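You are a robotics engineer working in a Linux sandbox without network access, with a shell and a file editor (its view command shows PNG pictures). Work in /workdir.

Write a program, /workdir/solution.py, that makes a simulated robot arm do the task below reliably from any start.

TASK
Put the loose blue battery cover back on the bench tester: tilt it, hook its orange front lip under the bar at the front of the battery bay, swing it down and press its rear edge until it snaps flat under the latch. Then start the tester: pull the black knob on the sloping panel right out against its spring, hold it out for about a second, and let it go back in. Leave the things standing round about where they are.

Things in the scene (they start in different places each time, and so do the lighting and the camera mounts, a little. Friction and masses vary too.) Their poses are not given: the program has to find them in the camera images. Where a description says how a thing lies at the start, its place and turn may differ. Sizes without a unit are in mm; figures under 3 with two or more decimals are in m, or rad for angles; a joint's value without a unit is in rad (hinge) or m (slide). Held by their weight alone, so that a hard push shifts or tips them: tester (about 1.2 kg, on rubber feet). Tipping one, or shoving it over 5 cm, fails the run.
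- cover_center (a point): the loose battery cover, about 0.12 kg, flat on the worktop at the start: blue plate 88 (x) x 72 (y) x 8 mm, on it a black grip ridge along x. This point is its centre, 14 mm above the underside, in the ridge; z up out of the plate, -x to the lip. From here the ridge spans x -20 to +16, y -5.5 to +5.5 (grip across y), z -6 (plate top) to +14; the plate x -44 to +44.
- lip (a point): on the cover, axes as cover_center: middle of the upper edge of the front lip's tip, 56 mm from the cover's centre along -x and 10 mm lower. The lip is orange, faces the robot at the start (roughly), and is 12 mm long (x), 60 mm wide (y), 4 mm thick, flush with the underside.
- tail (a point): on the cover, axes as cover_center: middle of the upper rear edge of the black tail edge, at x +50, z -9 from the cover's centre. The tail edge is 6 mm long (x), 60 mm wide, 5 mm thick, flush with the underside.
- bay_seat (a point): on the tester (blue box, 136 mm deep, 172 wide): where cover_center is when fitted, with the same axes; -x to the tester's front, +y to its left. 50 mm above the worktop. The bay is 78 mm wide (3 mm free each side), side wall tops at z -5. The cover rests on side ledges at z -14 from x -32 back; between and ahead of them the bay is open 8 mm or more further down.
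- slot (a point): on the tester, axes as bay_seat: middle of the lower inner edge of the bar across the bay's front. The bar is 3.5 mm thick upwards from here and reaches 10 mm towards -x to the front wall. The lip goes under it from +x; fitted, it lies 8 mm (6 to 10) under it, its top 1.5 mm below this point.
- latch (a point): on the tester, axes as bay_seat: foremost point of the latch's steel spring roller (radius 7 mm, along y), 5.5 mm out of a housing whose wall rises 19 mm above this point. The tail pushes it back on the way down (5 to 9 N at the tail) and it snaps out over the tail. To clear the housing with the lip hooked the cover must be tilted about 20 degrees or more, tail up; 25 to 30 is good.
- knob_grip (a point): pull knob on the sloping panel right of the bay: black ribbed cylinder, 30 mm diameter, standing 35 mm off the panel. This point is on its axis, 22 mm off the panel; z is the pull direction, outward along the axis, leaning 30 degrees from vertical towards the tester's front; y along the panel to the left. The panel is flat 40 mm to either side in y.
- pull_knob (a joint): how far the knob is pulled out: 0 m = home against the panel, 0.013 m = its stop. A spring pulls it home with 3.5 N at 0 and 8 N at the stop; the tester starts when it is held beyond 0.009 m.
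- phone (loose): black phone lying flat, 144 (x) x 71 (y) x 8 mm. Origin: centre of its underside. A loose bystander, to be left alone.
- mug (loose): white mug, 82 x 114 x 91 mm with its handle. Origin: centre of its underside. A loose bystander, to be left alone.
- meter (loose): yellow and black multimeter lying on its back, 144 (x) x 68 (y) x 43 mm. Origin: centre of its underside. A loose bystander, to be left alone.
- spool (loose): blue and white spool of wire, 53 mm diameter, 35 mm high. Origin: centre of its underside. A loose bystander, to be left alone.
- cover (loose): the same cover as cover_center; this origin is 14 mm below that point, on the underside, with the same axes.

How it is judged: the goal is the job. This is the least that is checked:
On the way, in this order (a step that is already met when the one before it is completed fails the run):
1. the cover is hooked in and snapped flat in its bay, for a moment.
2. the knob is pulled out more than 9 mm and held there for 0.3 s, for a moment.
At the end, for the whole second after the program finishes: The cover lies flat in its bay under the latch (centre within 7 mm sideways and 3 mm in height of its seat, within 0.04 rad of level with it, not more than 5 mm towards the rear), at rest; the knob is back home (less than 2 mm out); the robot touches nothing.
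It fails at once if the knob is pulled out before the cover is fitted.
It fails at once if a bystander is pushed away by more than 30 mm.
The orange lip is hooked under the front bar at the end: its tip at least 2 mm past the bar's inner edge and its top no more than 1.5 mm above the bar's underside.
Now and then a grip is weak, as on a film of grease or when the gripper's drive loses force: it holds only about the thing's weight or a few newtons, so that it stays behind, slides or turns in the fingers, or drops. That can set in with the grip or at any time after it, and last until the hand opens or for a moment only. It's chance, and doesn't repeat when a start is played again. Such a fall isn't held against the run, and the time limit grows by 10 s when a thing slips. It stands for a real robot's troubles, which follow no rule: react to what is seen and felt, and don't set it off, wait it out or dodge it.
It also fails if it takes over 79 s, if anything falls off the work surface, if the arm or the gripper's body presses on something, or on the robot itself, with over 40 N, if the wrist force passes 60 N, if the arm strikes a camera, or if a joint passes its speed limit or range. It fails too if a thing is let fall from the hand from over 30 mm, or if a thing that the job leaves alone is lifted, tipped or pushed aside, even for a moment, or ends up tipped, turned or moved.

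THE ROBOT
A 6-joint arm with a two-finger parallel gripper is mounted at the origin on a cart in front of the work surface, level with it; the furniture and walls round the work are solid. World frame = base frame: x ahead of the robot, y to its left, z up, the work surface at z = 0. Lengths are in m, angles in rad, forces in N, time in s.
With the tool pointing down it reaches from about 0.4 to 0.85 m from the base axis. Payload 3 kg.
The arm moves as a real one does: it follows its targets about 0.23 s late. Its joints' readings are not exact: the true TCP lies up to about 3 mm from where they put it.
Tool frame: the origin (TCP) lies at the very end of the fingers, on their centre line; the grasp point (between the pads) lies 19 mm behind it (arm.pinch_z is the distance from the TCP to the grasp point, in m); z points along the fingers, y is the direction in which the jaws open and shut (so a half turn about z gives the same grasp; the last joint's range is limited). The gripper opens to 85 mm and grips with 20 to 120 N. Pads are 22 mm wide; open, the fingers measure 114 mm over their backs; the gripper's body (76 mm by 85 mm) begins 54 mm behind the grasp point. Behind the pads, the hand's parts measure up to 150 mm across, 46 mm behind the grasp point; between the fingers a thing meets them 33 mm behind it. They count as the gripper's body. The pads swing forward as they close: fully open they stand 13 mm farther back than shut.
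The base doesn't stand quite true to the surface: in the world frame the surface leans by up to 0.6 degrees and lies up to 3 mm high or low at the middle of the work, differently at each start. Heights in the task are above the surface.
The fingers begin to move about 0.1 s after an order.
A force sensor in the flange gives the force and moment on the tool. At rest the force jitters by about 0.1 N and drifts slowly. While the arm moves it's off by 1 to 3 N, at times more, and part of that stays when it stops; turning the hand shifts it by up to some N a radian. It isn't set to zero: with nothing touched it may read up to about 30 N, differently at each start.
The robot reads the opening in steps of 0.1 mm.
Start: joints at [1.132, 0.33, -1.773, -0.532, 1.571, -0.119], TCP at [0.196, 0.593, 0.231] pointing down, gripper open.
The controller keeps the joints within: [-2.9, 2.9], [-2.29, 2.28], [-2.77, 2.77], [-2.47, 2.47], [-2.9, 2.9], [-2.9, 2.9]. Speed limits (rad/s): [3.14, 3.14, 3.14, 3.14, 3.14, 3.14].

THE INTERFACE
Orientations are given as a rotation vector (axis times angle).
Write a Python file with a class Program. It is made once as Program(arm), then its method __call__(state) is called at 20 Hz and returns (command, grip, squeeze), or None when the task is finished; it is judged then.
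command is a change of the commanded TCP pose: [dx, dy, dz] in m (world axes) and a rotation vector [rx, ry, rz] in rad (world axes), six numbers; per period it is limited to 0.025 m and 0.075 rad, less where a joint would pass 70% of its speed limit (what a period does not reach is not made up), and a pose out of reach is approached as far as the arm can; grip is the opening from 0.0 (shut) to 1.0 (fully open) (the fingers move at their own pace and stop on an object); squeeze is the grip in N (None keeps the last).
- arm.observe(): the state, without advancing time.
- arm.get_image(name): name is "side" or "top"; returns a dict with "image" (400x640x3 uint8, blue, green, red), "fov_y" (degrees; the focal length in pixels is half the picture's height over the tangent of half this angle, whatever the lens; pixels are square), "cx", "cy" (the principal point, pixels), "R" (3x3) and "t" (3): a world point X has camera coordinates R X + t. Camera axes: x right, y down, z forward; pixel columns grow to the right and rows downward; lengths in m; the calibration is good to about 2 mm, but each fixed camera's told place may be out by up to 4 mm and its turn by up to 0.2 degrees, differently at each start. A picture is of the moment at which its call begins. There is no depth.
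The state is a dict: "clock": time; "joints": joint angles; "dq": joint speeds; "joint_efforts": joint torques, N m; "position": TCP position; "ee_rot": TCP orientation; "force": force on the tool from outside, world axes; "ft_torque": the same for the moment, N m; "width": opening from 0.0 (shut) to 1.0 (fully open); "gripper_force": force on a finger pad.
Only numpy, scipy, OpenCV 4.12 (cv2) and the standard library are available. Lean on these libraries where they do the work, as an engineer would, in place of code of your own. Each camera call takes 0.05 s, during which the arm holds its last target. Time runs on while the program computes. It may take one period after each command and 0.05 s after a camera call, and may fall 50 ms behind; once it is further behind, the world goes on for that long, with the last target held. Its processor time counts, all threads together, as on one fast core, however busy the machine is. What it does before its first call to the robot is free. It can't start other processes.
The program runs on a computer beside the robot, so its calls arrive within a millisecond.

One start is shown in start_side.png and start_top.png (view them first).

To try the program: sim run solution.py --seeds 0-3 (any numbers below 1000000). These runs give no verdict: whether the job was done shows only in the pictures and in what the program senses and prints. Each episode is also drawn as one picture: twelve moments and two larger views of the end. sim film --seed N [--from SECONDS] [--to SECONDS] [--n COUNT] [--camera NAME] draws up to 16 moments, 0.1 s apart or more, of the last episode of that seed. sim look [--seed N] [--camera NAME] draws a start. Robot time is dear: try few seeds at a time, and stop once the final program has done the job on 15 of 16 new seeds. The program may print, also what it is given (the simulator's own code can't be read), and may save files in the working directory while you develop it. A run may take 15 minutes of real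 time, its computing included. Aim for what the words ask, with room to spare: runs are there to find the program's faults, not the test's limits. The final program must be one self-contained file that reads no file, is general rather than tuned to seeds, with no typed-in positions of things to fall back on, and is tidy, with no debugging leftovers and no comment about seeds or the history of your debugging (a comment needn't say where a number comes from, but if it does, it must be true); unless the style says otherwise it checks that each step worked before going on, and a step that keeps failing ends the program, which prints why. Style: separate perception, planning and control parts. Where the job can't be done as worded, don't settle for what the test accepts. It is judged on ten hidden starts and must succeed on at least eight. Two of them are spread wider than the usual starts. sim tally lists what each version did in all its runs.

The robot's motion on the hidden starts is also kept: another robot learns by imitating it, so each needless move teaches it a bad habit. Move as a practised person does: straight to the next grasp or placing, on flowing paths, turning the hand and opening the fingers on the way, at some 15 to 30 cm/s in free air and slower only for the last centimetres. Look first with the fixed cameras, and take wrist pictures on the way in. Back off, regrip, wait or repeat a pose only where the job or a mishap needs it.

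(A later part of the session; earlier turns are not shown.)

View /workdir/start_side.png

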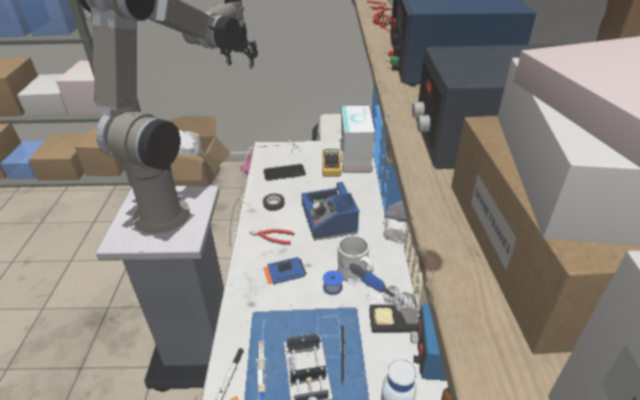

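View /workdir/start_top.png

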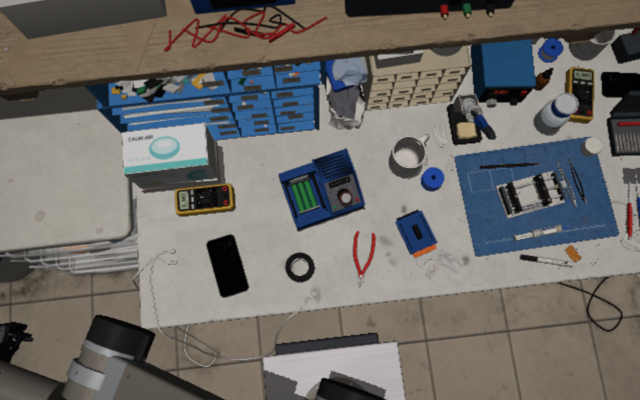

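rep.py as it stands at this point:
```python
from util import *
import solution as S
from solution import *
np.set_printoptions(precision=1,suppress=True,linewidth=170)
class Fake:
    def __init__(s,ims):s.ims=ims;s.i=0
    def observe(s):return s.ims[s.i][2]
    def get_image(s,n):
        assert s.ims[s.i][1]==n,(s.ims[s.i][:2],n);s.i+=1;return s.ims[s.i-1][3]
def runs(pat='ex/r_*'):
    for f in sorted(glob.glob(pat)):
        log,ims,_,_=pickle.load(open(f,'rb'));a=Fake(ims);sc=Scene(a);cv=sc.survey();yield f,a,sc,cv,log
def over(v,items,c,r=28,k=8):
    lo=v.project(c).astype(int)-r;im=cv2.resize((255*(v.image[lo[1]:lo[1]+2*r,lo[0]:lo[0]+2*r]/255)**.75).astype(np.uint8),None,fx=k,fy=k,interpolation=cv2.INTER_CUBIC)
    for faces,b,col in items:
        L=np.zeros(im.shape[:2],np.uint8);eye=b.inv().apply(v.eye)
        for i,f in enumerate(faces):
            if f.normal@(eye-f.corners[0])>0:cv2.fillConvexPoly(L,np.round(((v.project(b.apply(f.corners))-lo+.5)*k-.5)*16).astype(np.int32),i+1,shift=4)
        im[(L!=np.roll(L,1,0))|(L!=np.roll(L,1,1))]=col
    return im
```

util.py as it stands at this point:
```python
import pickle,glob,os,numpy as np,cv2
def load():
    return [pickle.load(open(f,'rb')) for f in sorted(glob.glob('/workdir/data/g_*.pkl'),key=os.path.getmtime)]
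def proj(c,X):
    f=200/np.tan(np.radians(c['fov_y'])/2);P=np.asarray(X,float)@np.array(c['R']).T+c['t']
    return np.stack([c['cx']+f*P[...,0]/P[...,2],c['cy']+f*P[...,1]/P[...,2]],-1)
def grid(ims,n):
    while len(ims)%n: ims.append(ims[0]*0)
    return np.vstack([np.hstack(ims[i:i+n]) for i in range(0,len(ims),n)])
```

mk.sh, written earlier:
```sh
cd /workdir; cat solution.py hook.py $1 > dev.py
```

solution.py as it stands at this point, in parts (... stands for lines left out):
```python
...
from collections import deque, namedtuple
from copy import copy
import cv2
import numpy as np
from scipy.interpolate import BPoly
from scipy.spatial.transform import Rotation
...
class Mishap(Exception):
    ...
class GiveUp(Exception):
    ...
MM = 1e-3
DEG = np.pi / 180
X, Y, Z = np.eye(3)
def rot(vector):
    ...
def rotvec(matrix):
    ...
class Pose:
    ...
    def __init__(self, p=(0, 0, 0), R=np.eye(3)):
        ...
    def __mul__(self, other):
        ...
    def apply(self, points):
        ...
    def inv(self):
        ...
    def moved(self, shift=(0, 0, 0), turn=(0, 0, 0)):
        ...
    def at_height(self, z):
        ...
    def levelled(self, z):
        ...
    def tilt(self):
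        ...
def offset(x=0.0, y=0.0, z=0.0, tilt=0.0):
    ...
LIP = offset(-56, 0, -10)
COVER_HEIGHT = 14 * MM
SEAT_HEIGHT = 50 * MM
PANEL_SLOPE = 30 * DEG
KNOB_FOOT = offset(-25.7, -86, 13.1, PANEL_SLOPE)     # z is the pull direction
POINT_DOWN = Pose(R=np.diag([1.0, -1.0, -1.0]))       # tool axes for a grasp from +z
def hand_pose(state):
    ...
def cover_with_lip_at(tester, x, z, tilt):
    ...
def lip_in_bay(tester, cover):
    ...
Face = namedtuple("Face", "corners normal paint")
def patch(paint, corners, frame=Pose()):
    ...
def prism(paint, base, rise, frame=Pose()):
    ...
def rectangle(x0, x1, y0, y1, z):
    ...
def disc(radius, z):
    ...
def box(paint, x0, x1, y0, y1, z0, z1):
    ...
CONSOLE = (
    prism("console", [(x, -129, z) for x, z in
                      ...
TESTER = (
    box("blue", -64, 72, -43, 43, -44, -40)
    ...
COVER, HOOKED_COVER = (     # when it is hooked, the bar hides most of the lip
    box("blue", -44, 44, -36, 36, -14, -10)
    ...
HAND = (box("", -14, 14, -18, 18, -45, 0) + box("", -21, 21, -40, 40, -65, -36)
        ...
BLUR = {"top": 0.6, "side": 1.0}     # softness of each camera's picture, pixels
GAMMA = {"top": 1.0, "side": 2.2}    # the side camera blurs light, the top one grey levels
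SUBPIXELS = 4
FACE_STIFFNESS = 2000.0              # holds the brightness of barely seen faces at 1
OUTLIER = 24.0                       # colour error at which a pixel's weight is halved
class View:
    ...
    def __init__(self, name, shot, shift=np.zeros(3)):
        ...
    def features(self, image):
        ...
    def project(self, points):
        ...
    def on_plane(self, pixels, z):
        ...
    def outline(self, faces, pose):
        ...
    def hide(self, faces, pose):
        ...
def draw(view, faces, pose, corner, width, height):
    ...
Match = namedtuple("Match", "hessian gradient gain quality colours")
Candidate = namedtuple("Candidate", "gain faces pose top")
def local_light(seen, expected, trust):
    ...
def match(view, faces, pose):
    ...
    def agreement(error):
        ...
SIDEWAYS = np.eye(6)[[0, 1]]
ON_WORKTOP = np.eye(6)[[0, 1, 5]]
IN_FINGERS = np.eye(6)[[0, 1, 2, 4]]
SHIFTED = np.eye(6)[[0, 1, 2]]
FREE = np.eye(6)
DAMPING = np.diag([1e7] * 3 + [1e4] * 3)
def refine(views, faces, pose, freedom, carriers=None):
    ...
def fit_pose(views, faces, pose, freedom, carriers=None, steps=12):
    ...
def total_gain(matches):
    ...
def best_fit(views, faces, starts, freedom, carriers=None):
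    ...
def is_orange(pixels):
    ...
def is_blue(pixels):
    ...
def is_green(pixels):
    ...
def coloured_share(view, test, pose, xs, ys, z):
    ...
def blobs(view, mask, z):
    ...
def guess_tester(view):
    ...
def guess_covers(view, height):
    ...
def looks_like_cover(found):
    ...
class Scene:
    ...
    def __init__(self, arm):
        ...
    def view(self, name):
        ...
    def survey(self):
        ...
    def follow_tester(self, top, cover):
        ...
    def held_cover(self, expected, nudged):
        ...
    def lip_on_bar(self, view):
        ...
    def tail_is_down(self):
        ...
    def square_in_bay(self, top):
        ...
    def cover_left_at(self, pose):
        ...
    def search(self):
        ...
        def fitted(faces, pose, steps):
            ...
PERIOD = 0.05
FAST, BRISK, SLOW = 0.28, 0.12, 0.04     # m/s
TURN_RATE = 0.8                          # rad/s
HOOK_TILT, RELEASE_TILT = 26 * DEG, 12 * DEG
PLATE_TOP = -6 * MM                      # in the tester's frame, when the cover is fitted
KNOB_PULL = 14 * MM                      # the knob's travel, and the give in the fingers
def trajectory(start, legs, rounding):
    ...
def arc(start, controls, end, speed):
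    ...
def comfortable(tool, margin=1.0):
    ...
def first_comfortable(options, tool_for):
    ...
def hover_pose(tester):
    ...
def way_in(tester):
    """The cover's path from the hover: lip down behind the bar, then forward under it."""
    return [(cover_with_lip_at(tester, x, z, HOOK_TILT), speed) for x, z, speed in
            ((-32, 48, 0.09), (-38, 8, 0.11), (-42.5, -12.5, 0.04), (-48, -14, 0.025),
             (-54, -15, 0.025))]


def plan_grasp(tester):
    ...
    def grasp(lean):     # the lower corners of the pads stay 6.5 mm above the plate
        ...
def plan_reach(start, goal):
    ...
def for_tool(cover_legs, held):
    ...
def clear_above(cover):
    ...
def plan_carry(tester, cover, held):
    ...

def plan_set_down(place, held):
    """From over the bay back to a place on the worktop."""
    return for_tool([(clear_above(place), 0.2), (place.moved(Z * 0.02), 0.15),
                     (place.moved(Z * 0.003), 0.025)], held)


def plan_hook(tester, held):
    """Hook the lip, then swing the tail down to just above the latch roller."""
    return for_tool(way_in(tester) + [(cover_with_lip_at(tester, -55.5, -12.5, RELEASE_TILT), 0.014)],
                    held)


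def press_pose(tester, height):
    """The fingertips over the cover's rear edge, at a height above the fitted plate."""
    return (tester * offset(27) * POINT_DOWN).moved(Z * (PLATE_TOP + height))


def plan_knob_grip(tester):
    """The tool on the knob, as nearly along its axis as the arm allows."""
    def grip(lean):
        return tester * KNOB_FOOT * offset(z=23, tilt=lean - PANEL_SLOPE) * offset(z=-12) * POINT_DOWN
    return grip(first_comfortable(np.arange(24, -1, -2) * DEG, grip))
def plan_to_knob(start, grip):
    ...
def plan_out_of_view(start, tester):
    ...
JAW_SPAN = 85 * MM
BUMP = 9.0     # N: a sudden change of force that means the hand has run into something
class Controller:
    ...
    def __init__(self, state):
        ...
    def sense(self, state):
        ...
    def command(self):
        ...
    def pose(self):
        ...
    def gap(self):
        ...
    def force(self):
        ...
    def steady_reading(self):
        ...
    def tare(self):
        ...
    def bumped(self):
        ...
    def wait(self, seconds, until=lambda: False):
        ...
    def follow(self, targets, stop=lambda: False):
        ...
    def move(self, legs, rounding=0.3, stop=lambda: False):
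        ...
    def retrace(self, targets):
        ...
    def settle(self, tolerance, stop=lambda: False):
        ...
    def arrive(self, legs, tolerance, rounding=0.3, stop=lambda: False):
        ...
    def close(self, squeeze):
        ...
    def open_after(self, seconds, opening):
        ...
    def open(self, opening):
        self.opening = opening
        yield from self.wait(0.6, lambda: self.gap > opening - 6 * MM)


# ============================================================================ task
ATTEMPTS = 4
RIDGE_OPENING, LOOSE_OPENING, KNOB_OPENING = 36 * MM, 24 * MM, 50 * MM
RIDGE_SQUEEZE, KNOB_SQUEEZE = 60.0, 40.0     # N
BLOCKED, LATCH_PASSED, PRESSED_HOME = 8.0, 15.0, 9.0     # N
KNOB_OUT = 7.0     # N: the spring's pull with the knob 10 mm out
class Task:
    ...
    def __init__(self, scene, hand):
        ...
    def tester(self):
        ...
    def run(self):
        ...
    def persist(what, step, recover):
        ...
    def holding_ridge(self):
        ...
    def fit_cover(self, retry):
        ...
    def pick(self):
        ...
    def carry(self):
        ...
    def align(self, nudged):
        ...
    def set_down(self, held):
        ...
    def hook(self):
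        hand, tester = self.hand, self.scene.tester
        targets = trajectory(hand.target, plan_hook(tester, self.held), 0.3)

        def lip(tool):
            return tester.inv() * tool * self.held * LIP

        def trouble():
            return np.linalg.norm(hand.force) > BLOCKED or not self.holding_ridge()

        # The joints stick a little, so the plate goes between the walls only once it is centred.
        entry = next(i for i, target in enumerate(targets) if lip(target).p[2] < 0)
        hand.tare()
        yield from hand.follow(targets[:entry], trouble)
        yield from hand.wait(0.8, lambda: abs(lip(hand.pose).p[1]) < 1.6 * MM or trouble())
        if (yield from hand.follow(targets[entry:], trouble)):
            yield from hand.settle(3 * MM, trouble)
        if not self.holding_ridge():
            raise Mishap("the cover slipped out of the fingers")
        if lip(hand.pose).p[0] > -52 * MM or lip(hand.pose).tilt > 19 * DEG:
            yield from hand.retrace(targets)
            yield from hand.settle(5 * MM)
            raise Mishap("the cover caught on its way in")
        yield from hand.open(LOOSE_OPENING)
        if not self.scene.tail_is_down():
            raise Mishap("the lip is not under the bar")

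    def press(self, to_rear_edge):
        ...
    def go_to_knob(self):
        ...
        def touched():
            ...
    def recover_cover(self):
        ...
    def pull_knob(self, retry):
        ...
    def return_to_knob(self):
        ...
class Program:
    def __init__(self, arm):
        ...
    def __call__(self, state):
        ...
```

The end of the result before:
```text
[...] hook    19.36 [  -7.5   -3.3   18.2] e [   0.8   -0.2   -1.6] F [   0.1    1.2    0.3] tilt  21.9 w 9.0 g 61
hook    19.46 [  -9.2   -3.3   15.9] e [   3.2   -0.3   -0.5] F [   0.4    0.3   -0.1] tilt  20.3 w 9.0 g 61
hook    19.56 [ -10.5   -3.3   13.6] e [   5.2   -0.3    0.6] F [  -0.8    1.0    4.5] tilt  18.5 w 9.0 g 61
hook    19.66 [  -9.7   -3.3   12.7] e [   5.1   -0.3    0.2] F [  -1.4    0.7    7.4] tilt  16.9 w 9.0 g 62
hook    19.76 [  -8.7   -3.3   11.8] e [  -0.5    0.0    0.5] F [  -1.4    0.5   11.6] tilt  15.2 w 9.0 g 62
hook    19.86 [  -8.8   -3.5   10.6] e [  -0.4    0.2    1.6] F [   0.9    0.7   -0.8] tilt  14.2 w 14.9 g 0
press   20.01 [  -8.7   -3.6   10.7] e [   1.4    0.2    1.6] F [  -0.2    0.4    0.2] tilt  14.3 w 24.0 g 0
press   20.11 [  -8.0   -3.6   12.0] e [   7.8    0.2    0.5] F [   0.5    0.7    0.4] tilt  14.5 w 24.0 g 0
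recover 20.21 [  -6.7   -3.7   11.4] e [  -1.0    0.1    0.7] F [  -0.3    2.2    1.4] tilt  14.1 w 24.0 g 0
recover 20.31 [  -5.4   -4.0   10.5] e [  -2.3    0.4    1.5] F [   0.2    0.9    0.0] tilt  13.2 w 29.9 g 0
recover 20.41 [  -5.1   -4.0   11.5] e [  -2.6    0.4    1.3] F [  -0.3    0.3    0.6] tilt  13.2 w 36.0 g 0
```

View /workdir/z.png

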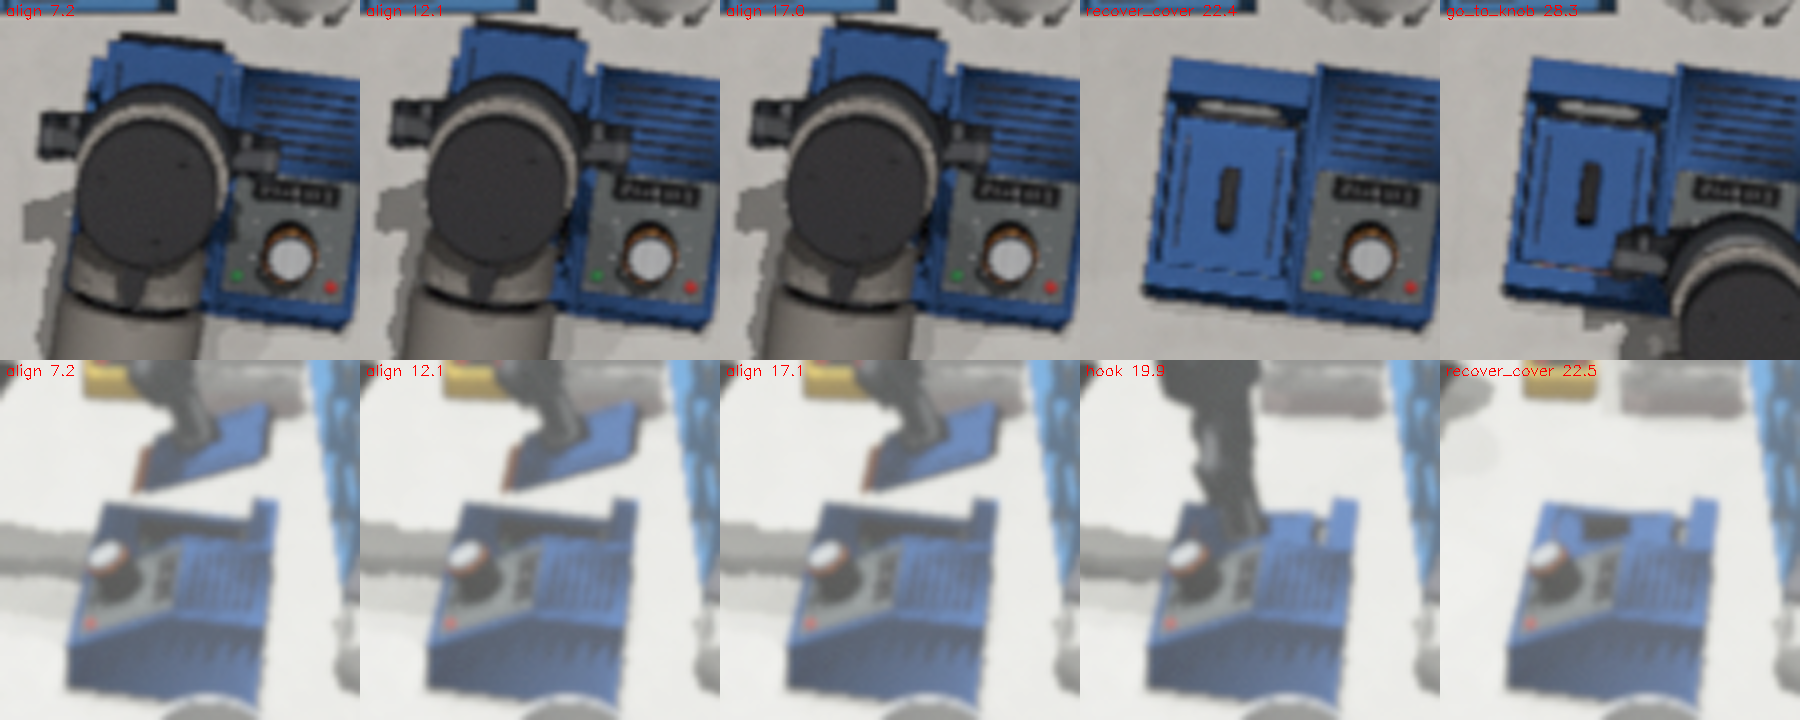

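```bash
cd /workdir; cat > t9.py <<'E'
from rep import *
import sys
for f,a,sc,cv,log in runs():
    if not any(k in f for k in sys.argv[1:]):continue
    nom=(plan_grasp(sc.tester)*offset(z=-1.2)).inv();a.i=2;held=sc.held_cover(nom,False);print(f);seen=0
    for tag,st,p,R,b,op in log:
        if tag=='hook':
            seen+=1;c=sc.tester.inv()*hand_pose(st)*held;l=c*LIP;t=sc.tester.inv()*Pose(p,R)*held*LIP
            bot=c.apply([-.056,0,-.014]);led=bot[2]+(-.032-bot[0])*np.tan(l.tilt)
            if l.p[2]<-.004 and seen%2:print('%.2f'%st['clock'],l.p/MM,'%.1f'%(l.tilt/DEG),'tgt',t.p/MM,'%.1f'%(t.tilt/DEG),'tipbot %.1f ledge %.1f tail'%(bot[2]/MM,led/MM),c.apply([.05,0,-.014])[[0,2]]/MM,'F',sc.tester.R.T@(st['force']-b))
        elif seen:break
E
python3 t9.py 00978 01259 00783 01479
```

```text
ex/r_-0.00978.pkl
8.81 [-40.7   0.2  -4.6] 26.2 tgt [-44.1  -0.  -12.9] 26.1 tipbot -8.2 ledge -4.8 tail [56.2 38.5] F [ 0.1  0.8 -0.5]
8.91 [-41.6   0.1  -7.8] 26.2 tgt [-46.5  -0.  -13.7] 26.1 tipbot -11.4 ledge -7.6 tail [55.3 35.3] F [0.4 0.4 0. ]
9.01 [-42.1   0.1  -9.8] 26.3 tgt [-48.9  -0.  -14.2] 26.1 tipbot -13.4 ledge -9.3 tail [54.7 33.5] F [-0.1  1.   0.3]
9.11 [-42.1   0.1 -10.4] 26.5 tgt [-51.4  -0.  -14.6] 26.1 tipbot -14.0 ledge -9.9 tail [54.6 33.3] F [0.9 1.  0.5]
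9.21 [-44.9   0.1 -11.8] 26.4 tgt [-53.3  -0.  -14.9] 25.6 tipbot -15.3 ledge -9.8 tail [51.8 31.9] F [ 0.3  0.1 -0.5]
9.31 [-48.1   0.1 -12.9] 26.3 tgt [-54.3  -0.  -14.9] 24.4 tipbot -16.5 ledge -9.4 tail [48.7 30.4] F [ 0.1 -0.1 -0.7]
9.41 [-50.8   0.2 -14.1] 26.0 tgt [-54.6  -0.  -14.6] 22.6 tipbot -17.7 ledge -9.4 tail [46.3 28.7] F [-0.2  0.4  0.6]
9.51 [-53.2   0.3 -16. ] 24.9 tgt [-54.9  -0.  -14.4] 20.8 tipbot -19.7 ledge -10.6 tail [44.6 25. ] F [ 0.1  0.4 -0. ]
9.61 [-55.7   0.3 -17.1] 23.4 tgt [-55.1  -0.  -14. ] 19.0 tipbot -20.7 ledge -11.2 tail [43.2 21.4] F [-0.1  1.2  1.1]
9.71 [-58.2   0.4 -17.9] 21.6 tgt [-55.3  -0.  -13.7] 17.3 tipbot -21.6 ledge -11.8 tail [41.9 17.4] F [-1.1  0.1  4.6]
9.81 [-58.2   0.4 -17.5] 20.0 tgt [-55.2  -0.  -13.9] 18.1 tipbot -21.2 ledge -12.2 tail [42.8 15. ] F [-0.6 -0.3  8.1]
9.91 [-58.2   0.4 -17. ] 18.4 tgt [-55.   -0.  -14.2] 19.9 tipbot -20.8 ledge -12.5 tail [43.7 12.7] F [-0.5  0.4 11.5]
10.01 [-58.2   0.4 -16.7] 18.1 tgt [-54.7  -0.  -14.5] 21.7 tipbot -20.5 ledge -12.3 tail [43.8 12.5] F [-0.8  0.9  9.8]
10.11 [-55.1   0.3 -14. ] 19.3 tgt [-54.5  -0.  -14.8] 23.5 tipbot -17.8 ledge -10.2 tail [46.3 17.2] F [0.2 0.4 0. ]
10.21 [-53.9   0.3 -13.4] 20.8 tgt [-53.9  -0.  -14.9] 25.1 tipbot -17.2 ledge -9.4 tail [46.6 20.4] F [-0.3 -0.  -1.2]
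10.31 [-53.6   0.3 -13.7] 22.4 tgt [-52.5  -0.  -14.8] 25.9 tipbot -17.4 ledge -9.1 tail [45.9 22.9] F [-0.1  0.2 -0.4]
10.41 [-53.2   0.3 -13.9] 23.9 tgt [-50.1  -0.  -14.4] 26.1 tipbot -17.6 ledge -8.9 tail [45.4 25.4] F [-0.4  0.4 -0.3]
10.51 [-52.2   0.2 -13.9] 25.0 tgt [-47.7  -0.  -14. ] 26.1 tipbot -17.5 ledge -8.8 tail [45.5 27.3] F [ 0.   0.4 -0.5]
10.61 [-51.7   0.2 -14.1] 25.5 tgt [-45.3  -0.  -13.3] 26.1 tipbot -17.8 ledge -9.2 tail [45.7 27.9] F [ 0.3  0.3 -0.2]
10.71 [-51.9   0.2 -14.9] 25.6 tgt [-43.1  -0.  -12.1] 26.1 tipbot -18.6 ledge -9.9 tail [45.5 27.2] F [-1.2 -0.1 -1.4]
10.81 [-48.7   0.1 -13.5] 25.9 tgt [-41.8  -0.   -9.3] 26.1 tipbot -17.1 ledge -9.8 tail [48.4 29.3] F [-0.8  0.3 -0.3]
10.91 [-45.9   0.1 -12.8] 26.1 tgt [-40.9  -0.   -5.4] 26.1 tipbot -16.4 ledge -10.5 tail [51.  30.2] F [-0.1  0.6  0.1]
11.01 [-44.9   0.  -12.9] 25.9 tgt [-40.   -0.   -1.5] 26.1 tipbot -16.5 ledge -11.1 tail [52.2 29.7] F [ 0.5  1.  -1.1]
11.11 [-43.   -0.   -9.2] 25.9 tgt [-39.2  -0.    2.4] 26.1 tipbot -12.8 ledge -8.3 tail [54.1 33.6] F [-0.  -0.5 -1.5]
11.21 [-41.4  -0.1  -4.8] 26.0 tgt [-38.2  -0.    7. ] 26.1 tipbot -8.4 ledge -4.6 tail [55.6 38.2] F [-0.7  0.2 -0.9]
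ex/r_-0.01259.pkl
7.55 [-42.5   0.6  -4. ] 25.9 tgt [-43.6   0.  -12.5] 26.1 tipbot -7.6 ledge -3.3 tail [54.6 38.7] F [ 0.4 -0.5  0.1]
7.65 [-42.6   0.5  -7.3] 26.0 tgt [-45.8   0.  -13.5] 26.1 tipbot -10.9 ledge -6.6 tail [54.4 35.6] F [ 0.6 -0.1  0.4]
7.75 [-43.2   0.3 -10. ] 26.1 tgt [-48.3   0.  -14.1] 26.1 tipbot -13.5 ledge -8.9 tail [53.7 33.1] F [ 0.7 -0.2 -0.1]
7.85 [-43.4   0.  -11. ] 26.3 tgt [-50.7   0.  -14.6] 26.1 tipbot -14.6 ledge -9.9 tail [53.4 32.3] F [0.1 0.4 0.2]
7.95 [-43.8  -0.3 -11.4] 26.5 tgt [-52.9   0.  -14.9] 25.9 tipbot -14.9 ledge -9.9 tail [52.8 32.4] F [ 0.5 -0.2  1. ]
8.05 [-46.9  -0.1 -12.6] 26.4 tgt [-54.1   0.  -14.9] 24.7 tipbot -16.1 ledge -9.6 tail [49.8 31. ] F [ 0.1 -0.5 -0. ]
8.15 [-49.9   0.1 -13.7] 26.1 tgt [-54.6   0.  -14.7] 22.8 tipbot -17.3 ledge -9.4 tail [47.1 29.3] F [-0.5 -0.7 -0. ]
8.25 [-52.3   0.6 -15.5] 25.3 tgt [-54.9   0.  -14.3] 20.8 tipbot -19.1 ledge -10.4 tail [45.3 26.1] F [ 0.9  0.  -1.6]
8.35 [-54.6   1.  -16.7] 23.7 tgt [-55.1   0.  -14. ] 18.7 tipbot -20.3 ledge -11.1 tail [44.1 22.3] F [0.6 0.1 0.5]
8.45 [-57.6   0.  -17.9] 21.7 tgt [-55.3   0.  -13.6] 16.7 tipbot -21.7 ledge -12.0 tail [42.3 17.5] F [-0.4  0.1 -0.1]
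8.55 [-58.2  -1.3 -17.9] 19.8 tgt [-55.4   0.  -13.2] 14.7 tipbot -21.7 ledge -12.8 tail [42.9 14.2] F [-0.2 -0.   0.2]
8.65 [-58.4  -2.  -17.8] 17.9 tgt [-55.5   0.  -12.8] 13.0 tipbot -21.6 ledge -13.5 tail [43.7 10.9] F [-0.1  1.2  0.5]
8.75 [-58.4  -2.  -17.4] 15.9 tgt [-55.5   0.  -12.6] 12.2 tipbot -21.2 ledge -14.0 tail [44.6  7.9] F [-1.1  1.5  3.7]
8.85 [-58.5  -2.  -16.9] 14.2 tgt [-55.5   0.  -12.6] 12.1 tipbot -20.8 ledge -14.3 tail [45.2  5.3] F [-2.   0.9  5.6]
8.95 [-58.6  -2.  -16.4] 13.0 tgt [-55.5   0.  -12.6] 12.1 tipbot -20.3 ledge -14.4 tail [45.6  3.6] F [-1.7  2.5  5.3]
9.05 [-58.6  -2.  -16. ] 12.4 tgt [-55.5   0.  -12.6] 12.1 tipbot -19.9 ledge -14.3 tail [45.8  2.8] F [-1.9  0.8  2.6]
9.15 [-57.7  -1.5 -14.9] 12.1 tgt [-55.5   0.  -12.6] 12.1 tipbot -18.8 ledge -13.5 tail [46.8  3.4] F [-0.6 -0.4 -0.8]
9.25 [-56.8  -0.8 -13.8] 12.1 tgt [-55.5   0.  -12.6] 12.1 tipbot -17.7 ledge -12.6 tail [47.7  4.5] F [-0.  -1.1 -0.8]
9.35 [-56.1  -0.3 -13. ] 12.1 tgt [-55.5   0.  -12.6] 12.1 tipbot -16.9 ledge -11.9 tail [48.4  5.4] F [ 0.4 -1.1  0.1]
ex/r_-0.01479.pkl
7.05 [-41.1  -0.2  -7. ] 26.2 tgt [-46.    0.  -13.6] 26.1 tipbot -10.6 ledge -7.0 tail [55.8 36.2] F [-0.1  0.2 -0. ]
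7.15 [-42.4  -0.4  -9.9] 26.2 tgt [-48.5   0.  -14.2] 26.1 tipbot -13.4 ledge -9.2 tail [54.5 33.4] F [ 0.1 -0.6 -0.7]
7.25 [-44.3  -0.6 -11.8] 26.2 tgt [-50.9   0.  -14.6] 26.1 tipbot -15.3 ledge -10.1 tail [52.5 31.4] F [-0.3  0.2 -1.1]
7.35 [-46.4  -0.9 -12.9] 26.2 tgt [-53.1   0.  -14.9] 25.8 tipbot -16.5 ledge -10.2 tail [50.4 30.3] F [ 0.2 -0.4  0.2]
7.45 [-48.7  -1.1 -13.6] 26.2 tgt [-54.2   0.  -14.9] 24.6 tipbot -17.2 ledge -9.9 tail [48.2 29.6] F [0.  0.3 0.1]
7.55 [-50.6  -1.2 -14.1] 26.0 tgt [-54.5   0.  -14.7] 22.8 tipbot -17.7 ledge -9.5 tail [46.4 28.7] F [-0.3  0.5 -0.3]
7.65 [-53.1  -1.2 -15.7] 25.1 tgt [-54.8   0.  -14.4] 20.9 tipbot -19.3 ledge -10.3 tail [44.6 25.6] F [ 0.2 -0.4 -0.4]
7.75 [-57.3  -0.9 -17.2] 23.4 tgt [-55.1   0.  -14.1] 19.1 tipbot -20.9 ledge -10.6 tail [41.6 21.2] F [-1.5 -0.1 -0.4]
7.85 [-58.9  -0.3 -17.6] 21.7 tgt [-55.2   0.  -13.7] 17.2 tipbot -21.3 ledge -11.3 tail [41.1 17.8] F [ 0.4 -0.3 -0.7]
7.95 [-59.5   0.6 -17.6] 19.9 tgt [-55.4   0.  -13.4] 15.3 tipbot -21.4 ledge -11.9 tail [41.5 14.7] F [0.2 0.1 0.1]
8.05 [-60.    1.4 -17.5] 18.1 tgt [-55.4   0.  -13. ] 13.5 tipbot -21.3 ledge -12.6 tail [42.  11.6] F [ 0.7 -0.7 -0.5]
8.15 [-60.2   2.1 -17.2] 16.3 tgt [-55.5   0.  -12.7] 12.4 tipbot -21.1 ledge -13.1 tail [42.6  8.7] F [ 1.2 -0.5  1.3]
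8.25 [-60.1   2.2 -16.7] 14.6 tgt [-55.5   0.  -12.6] 12.1 tipbot -20.6 ledge -13.5 tail [43.5  6.1] F [ 2.2 -1.5  5. ]
8.35 [-60.    2.2 -16.1] 13.3 tgt [-55.5   0.  -12.6] 12.1 tipbot -20.0 ledge -13.6 tail [44.1  4.3] F [ 0.9 -2.   5.8]
8.45 [-60.1   2.2 -15.7] 12.5 tgt [-55.5   0.  -12.6] 12.1 tipbot -19.6 ledge -13.6 tail [44.3  3.3] F [ 2.3 -1.4  5.2]
8.55 [-60.1   2.2 -15.5] 12.1 tgt [-55.5   0.  -12.6] 12.1 tipbot -19.4 ledge -13.5 tail [44.4  2.9] F [ 2.2 -1.8  5.8]
8.65 [-60.1   2.2 -15.4] 12.0 tgt [-55.5   0.  -12.6] 12.1 tipbot -19.3 ledge -13.5 tail [44.4  2.7] F [ 1.9 -0.9  5.9]
8.75 [-60.1   2.2 -15.4] 11.9 tgt [-55.5   0.  -12.6] 12.1 tipbot -19.3 ledge -13.5 tail [44.4  2.6] F [ 2.5 -1.   6.1]
8.85 [-60.1   2.2 -15.3] 11.9 tgt [-55.5   0.  -12.6] 12.1 tipbot -19.2 ledge -13.5 tail [44.4  2.6] F [ 2.8 -0.7  6.1]
8.95 [-60.5   2.3 -15.6] 11.8 tgt [-55.5   0.  -12.6] 12.1 tipbot -19.5 ledge -13.7 tail [44.1  2.1] F [-0.2  0.2  0.8]
ex/r_0.00783.pkl
9.08 [-40.9   0.2  -5.7] 26.2 tgt [-44.8   0.  -13.2] 26.1 tipbot -9.3 ledge -5.8 tail [56.  37.5] F [ 1.  -0.5  0.5]
9.18 [-41.9   0.2  -8.8] 26.2 tgt [-47.2   0.  -13.9] 26.1 tipbot -12.3 ledge -8.3 tail [55.  34.4] F [1.  0.4 0.6]
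9.28 [-42.6  -0.3 -10.6] 26.3 tgt [-49.7   0.  -14.4] 26.1 tipbot -14.2 ledge -9.8 tail [54.2 32.7] F [0.5 1.3 0.2]
9.38 [-43.   -1.2 -11.3] 26.5 tgt [-52.1   0.  -14.8] 26.0 tipbot -14.9 ledge -10.3 tail [53.6 32.4] F [0.3 0.4 0.6]
9.48 [-45.8  -0.9 -12.5] 26.4 tgt [-53.8   0.  -15. ] 25.3 tipbot -16.1 ledge -10.1 tail [50.9 31.1] F [1.  0.  0.3]
9.58 [-48.8  -0.5 -13.3] 26.2 tgt [-54.4   0.  -14.8] 23.7 tipbot -16.9 ledge -9.5 tail [48.  29.9] F [0.3 1.1 0.9]
9.68 [-50.8   0.4 -14.2] 25.9 tgt [-54.7   0.  -14.5] 21.9 tipbot -17.8 ledge -9.5 tail [46.3 28.5] F [1.  0.3 1. ]
9.78 [-53.4  -0.3 -15.7] 24.6 tgt [-55.    0.  -14.2] 20.0 tipbot -19.4 ledge -10.3 tail [44.6 24.8] F [-0.  -0.2  0.7]
9.88 [-56.7  -0.8 -16.7] 22.9 tgt [-55.2   0.  -13.9] 18.1 tipbot -20.4 ledge -10.6 tail [42.5 20.8] F [0.6 0.2 0.6]
9.98 [-58.3  -0.8 -17.1] 21.1 tgt [-55.3   0.  -13.5] 16.2 tipbot -20.9 ledge -11.3 tail [42.1 17.2] F [0.6 0.5 0.2]
10.08 [-58.6  -0.9 -17.1] 19.3 tgt [-55.4   0.  -13.1] 14.4 tipbot -20.8 ledge -12.0 tail [42.8 14.1] F [ 1.4 -0.1  1.1]
10.18 [-58.9  -1.  -16.9] 17.4 tgt [-55.5   0.  -12.8] 12.8 tipbot -20.7 ledge -12.7 tail [43.5 11. ] F [1.4 0.7 1.3]
10.28 [-59.1  -1.  -16.7] 15.6 tgt [-55.5   0.  -12.6] 12.1 tipbot -20.6 ledge -13.3 tail [44.1  7.9] F [0.8 0.  1.8]
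10.38 [-59.1  -1.  -16.3] 14.0 tgt [-55.5   0.  -12.6] 12.1 tipbot -20.2 ledge -13.7 tail [44.7  5.5] F [0.7 0.7 3.7]
10.48 [-59.2  -1.  -15.9] 12.9 tgt [-55.5   0.  -12.6] 12.1 tipbot -19.8 ledge -13.7 tail [45.  4.] F [1.2 1.  4.6]
10.58 [-58.9  -1.  -15.3] 12.4 tgt [-55.5   0.  -12.6] 12.1 tipbot -19.2 ledge -13.5 tail [45.5  3.5] F [0.4 0.4 1.4]
10.68 [-57.7  -0.6 -14.3] 12.2 tgt [-55.5   0.  -12.6] 12.1 tipbot -18.2 ledge -12.8 tail [46.7  4.2] F [ 0.2 -0.1  0.8]
10.78 [-56.7  -0.2 -13.4] 12.2 tgt [-55.5   0.  -12.6] 12.1 tipbot -17.3 ledge -12.1 tail [47.8  5. ] F [1.1 0.4 0.9]
```

```bash
cd /workdir; python3 - <<'E'
def rep(a,b,new):
    global s
    i=s.index(a);j=s.index(b,i);s=s[:i]+new+s[j:]
def sub(a,b):
    global s
    assert a in s,a
    s=s.replace(a,b)
s=open('p2.py').read()
rep("def plan_hook","def press_pose",'''def plan_hook(tester, held):
    """Hook the lip, then swing the tail down to just above the latch roller.

    While the wrist swings the arm trails some 3 mm low and forward, so the lip is aimed high.
    """
    swing = [(cover_with_lip_at(tester, x, z, tilt), 0.013) for x, z, tilt in
             ((-52.5, -11.5, 21 * DEG), (-54.5, -11.5, RELEASE_TILT))]
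    return for_tool(way_in(tester) + swing, held)


''')
sub("(-54, -15, 0.025)","(-54, -14.5, 0.025)")
sub("hand.settle(3 * MM, trouble)","hand.settle(4 * MM, trouble)")
sub("lip(hand.pose).p[0] > -52 * MM or lip(hand.pose).tilt > 19 * DEG","lip(hand.pose).p[0] > -52 * MM or lip(hand.pose).tilt > 23 * DEG")
sub('''lambda: self.gap > opening - 6 * MM)
''','''lambda: self.gap > opening - 6 * MM)
        self.readings.clear()     # the load that has just been let go is no bump
        self.readings.append(self.state["force"])
''')
open('p2.py','w').write(s)
E
cat p1.py p2.py > solution.py; sh mk.sh; sim run dev.py --seeds 7,10,11,12;python3 t9.py 00978
```

```bash
cd /workdir; for i in $(seq 100 129); do sim look --seed $i --camera top >/dev/null; done; ls pics | tail -5; python3 -c "
from util import *
fs=sorted(glob.glob('pics/look*1[012][0-9]*'));print(len(fs),cv2.imread(fs[0]).shape)
cv2.imwrite('z.png',grid([cv2.imread(f)[90:320,150:510] for f in fs],5))"
```

View /workdir/z.png

```text
seed 7: ran (19.4 s)
  peaks (forces smoothed over 0.04 s; joint_speed as a share of its limit): {'wrist_N': 14.0, 'joint_speed': 0.51}
  printed:
     pick 0.0-4.7 tester [566.41 -15.09  50.  ] -8 cover [ 411.98 -188.3    14.  ] lean 3
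      fit held [-3.96  3.27 -0.06] 1.6 [(213, 0.94), (363, 0.89)]
     align 7.1-7.2 drift [ 3.43 -3.28  1.55]
     hook 7.2-10.4 Fmax [ 1.97  1.66 13.61] Fmin [-0.58 -0.44 -1.05]
     press 10.4-12.8 drift [ 3.43 -3.28  1.5 ]
     pull_knob 14.6-17.3 pull 8.2 (pre-tare 8.7)
    Done: the cover is fitted and the knob was pulled.
    key -0.00978
seed 10: ran (19.7 s)
  peaks (forces smoothed over 0.04 s; joint_speed as a share of its limit): {'wrist_N': 14.0, 'joint_speed': 0.46}
  printed:
     pick 0.0-4.8 tester [509.35 -21.85  50.  ] -10 cover [ 472.03 -233.46   14.  ] lean 4
      fit held [-5.46  4.83  1.94] 0.3 [(235, 0.94), (361, 0.9)]
     align 7.2-7.4 drift [ 4.   -4.81  0.77]
     hook 7.4-10.7 Fmax [ 0.83  1.6  12.71] Fmin [-3.63 -0.98 -0.68]
     press 10.7-13.1 drift [ 4.   -4.81  0.49]
     pull_knob 14.8-17.6 pull 7.2 (pre-tare 8.6)
    Done: the cover is fitted and the knob was pulled.
    key 0.04285
seed 11: ran (19.62 s, 0.07 s of it while the program computed)
  peaks (forces smoothed over 0.04 s; joint_speed as a share of its limit): {'wrist_N': 14.25, 'joint_speed': 0.45}
  printed:
     pick 0.0-4.2 tester [516.45 126.2   50.  ] -13 cover [395.14 242.71  14.  ] lean 3
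      fit held [-0.77  0.19  0.43] 2.5 [(257, 0.95), (248, 0.95)]
     align 6.3-6.5 drift [ 0.62 -0.3  -0.09]
     hook 6.5-10.0 Fmax [1.88 1.73 2.78] Fmin [-0.57 -1.11 -0.34]
     press 10.0-12.8 drift [ 0.62 -0.3  -3.18]
     pull_knob 14.5-17.5 pull 7.7 (pre-tare 9.5)
    Done: the cover is fitted and the knob was pulled.
    key 0.00124
seed 12: ran (19.03 s, 0.08 s of it while the program computed)
  peaks (forces smoothed over 0.04 s; joint_speed as a share of its limit): {'wrist_N': 14.93, 'joint_speed': 0.29}
  printed:
     pick 0.0-3.8 tester [461.61 -85.29  50.  ] -11 cover [390.11 252.42  14.  ] lean 14
      fit held [-1.27  3.53 -0.79] 1.8 [(69, 0.75), (379, 0.9)]
     align 6.7-6.9 drift [ 0.78 -3.59  1.05]
     hook 6.9-9.9 Fmax [ 1.16  1.05 14.07] Fmin [-5.6  -1.39 -0.7 ]
     press 9.9-12.3 drift [ 0.78 -3.59  1.33]
     pull_knob 14.0-16.8 pull 8.7 (pre-tare 8.7)
    Done: the cover is fitted and the knob was pulled.
    key -0.00739
seed 7 drawn, picture: /workdir/pics/film_34_7.png
seed 10 drawn, picture: /workdir/pics/film_34_10.png
seed 11 drawn, picture: /workdir/pics/film_34_11.png
seed 12 drawn, picture: /workdir/pics/film_34_12.png
4 run
ex/r_-0.00978.pkl
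8.75 [-40.8   0.1  -4.6] 26.2 tgt [-44.2  -0.  -12.9] 26.1 tipbot -8.2 ledge -4.8 tail [56.1 38.5] F [ 0.4  0.2 -0.1]
8.85 [-41.7   0.1  -7.8] 26.2 tgt [-46.5  -0.  -13.6] 26.1 tipbot -11.4 ledge -7.5 tail [55.2 35.3] F [ 0.8  0.8 -0.6]
8.95 [-42.1   0.1  -9.8] 26.3 tgt [-48.9  -0.  -14.1] 26.1 tipbot -13.4 ledge -9.3 tail [54.7 33.5] F [0.5 0.4 0. ]
9.05 [-42.1   0.1 -10.4] 26.5 tgt [-51.4  -0.  -14.3] 26.1 tipbot -14.0 ledge -9.8 tail [54.5 33.3] F [1.1 1.  0.3]
9.15 [-44.9   0.1 -11.7] 26.4 tgt [-53.2  -0.  -14.3] 25.7 tipbot -15.3 ledge -9.7 tail [51.8 32. ] F [ 0.7  0.6 -0.2]
9.25 [-48.1   0.1 -12.7] 26.3 tgt [-53.5  -0.  -13.7] 24.6 tipbot -16.3 ledge -9.2 tail [48.7 30.7] F [ 0.2  0.4 -0.8]
9.35 [-50.8   0.2 -13.9] 26.0 tgt [-53.2  -0.  -12.9] 23.2 tipbot -17.5 ledge -9.2 tail [46.3 29. ] F [ 0.4  0.2 -0.5]
9.45 [-52.7   0.2 -15.1] 25.1 tgt [-52.8  -0.  -12.1] 21.8 tipbot -18.7 ledge -9.8 tail [45.  26.3] F [-0.4  0.2  0.2]
9.55 [-54.6   0.3 -15.5] 23.9 tgt [-52.8  -0.  -11.7] 20.4 tipbot -19.1 ledge -9.9 tail [44.  23.7] F [0.8 1.4 0. ]
9.65 [-56.8   0.3 -16.1] 22.3 tgt [-53.1  -0.  -11.6] 18.9 tipbot -19.8 ledge -10.2 tail [42.8 20.4] F [ 0.1 -0.1  0.4]
9.75 [-56.9   0.4 -15.7] 20.9 tgt [-53.4  -0.  -11.6] 17.5 tipbot -19.5 ledge -10.5 tail [43.5 18.4] F [0.4 0.5 0.1]
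9.85 [-57.    0.4 -15.5] 19.5 tgt [-53.7  -0.  -11.6] 16.1 tipbot -19.3 ledge -10.9 tail [44.2 16.1] F [ 1.  -0.   0.1]
9.95 [-57.2   0.4 -15.4] 18.1 tgt [-54.   -0.  -11.6] 14.6 tipbot -19.2 ledge -11.4 tail [44.8 13.7] F [0.4 0.4 2.2]
10.05 [-57.2   0.4 -15.2] 16.8 tgt [-54.3  -0.  -11.6] 13.3 tipbot -19.0 ledge -11.7 tail [45.4 11.6] F [0.6 0.7 4.8]
10.15 [-57.1   0.4 -14.8] 15.4 tgt [-54.4  -0.  -11.6] 12.3 tipbot -18.7 ledge -12.1 tail [46.1  9.5] F [0.1 0.4 7.1]
10.25 [-57.    0.4 -14.5] 14.1 tgt [-57.1   0.4 -14.7] 14.7 tipbot -18.4 ledge -12.3 tail [46.7  7.5] F [ 0.2  1.2 10.8]
10.35 [-57.2   0.4 -14.5] 13.6 tgt [-57.1   0.4 -14.7] 14.7 tipbot -18.4 ledge -12.5 tail [46.7  6.6] F [1.4 0.3 1.9]
```

```text
look_5.png
look_6.png
look_7.png
look_8.png
look_9.png
Traceback (most recent call last):
  File "<string>", line 3, in <module>
    fs=sorted(glob.glob('pics/look*1[012][0-9]*'));print(len(fs),cv2.imread(fs[0]).shape)
                                                                            ~~^^^
IndexError: list index out of range
```

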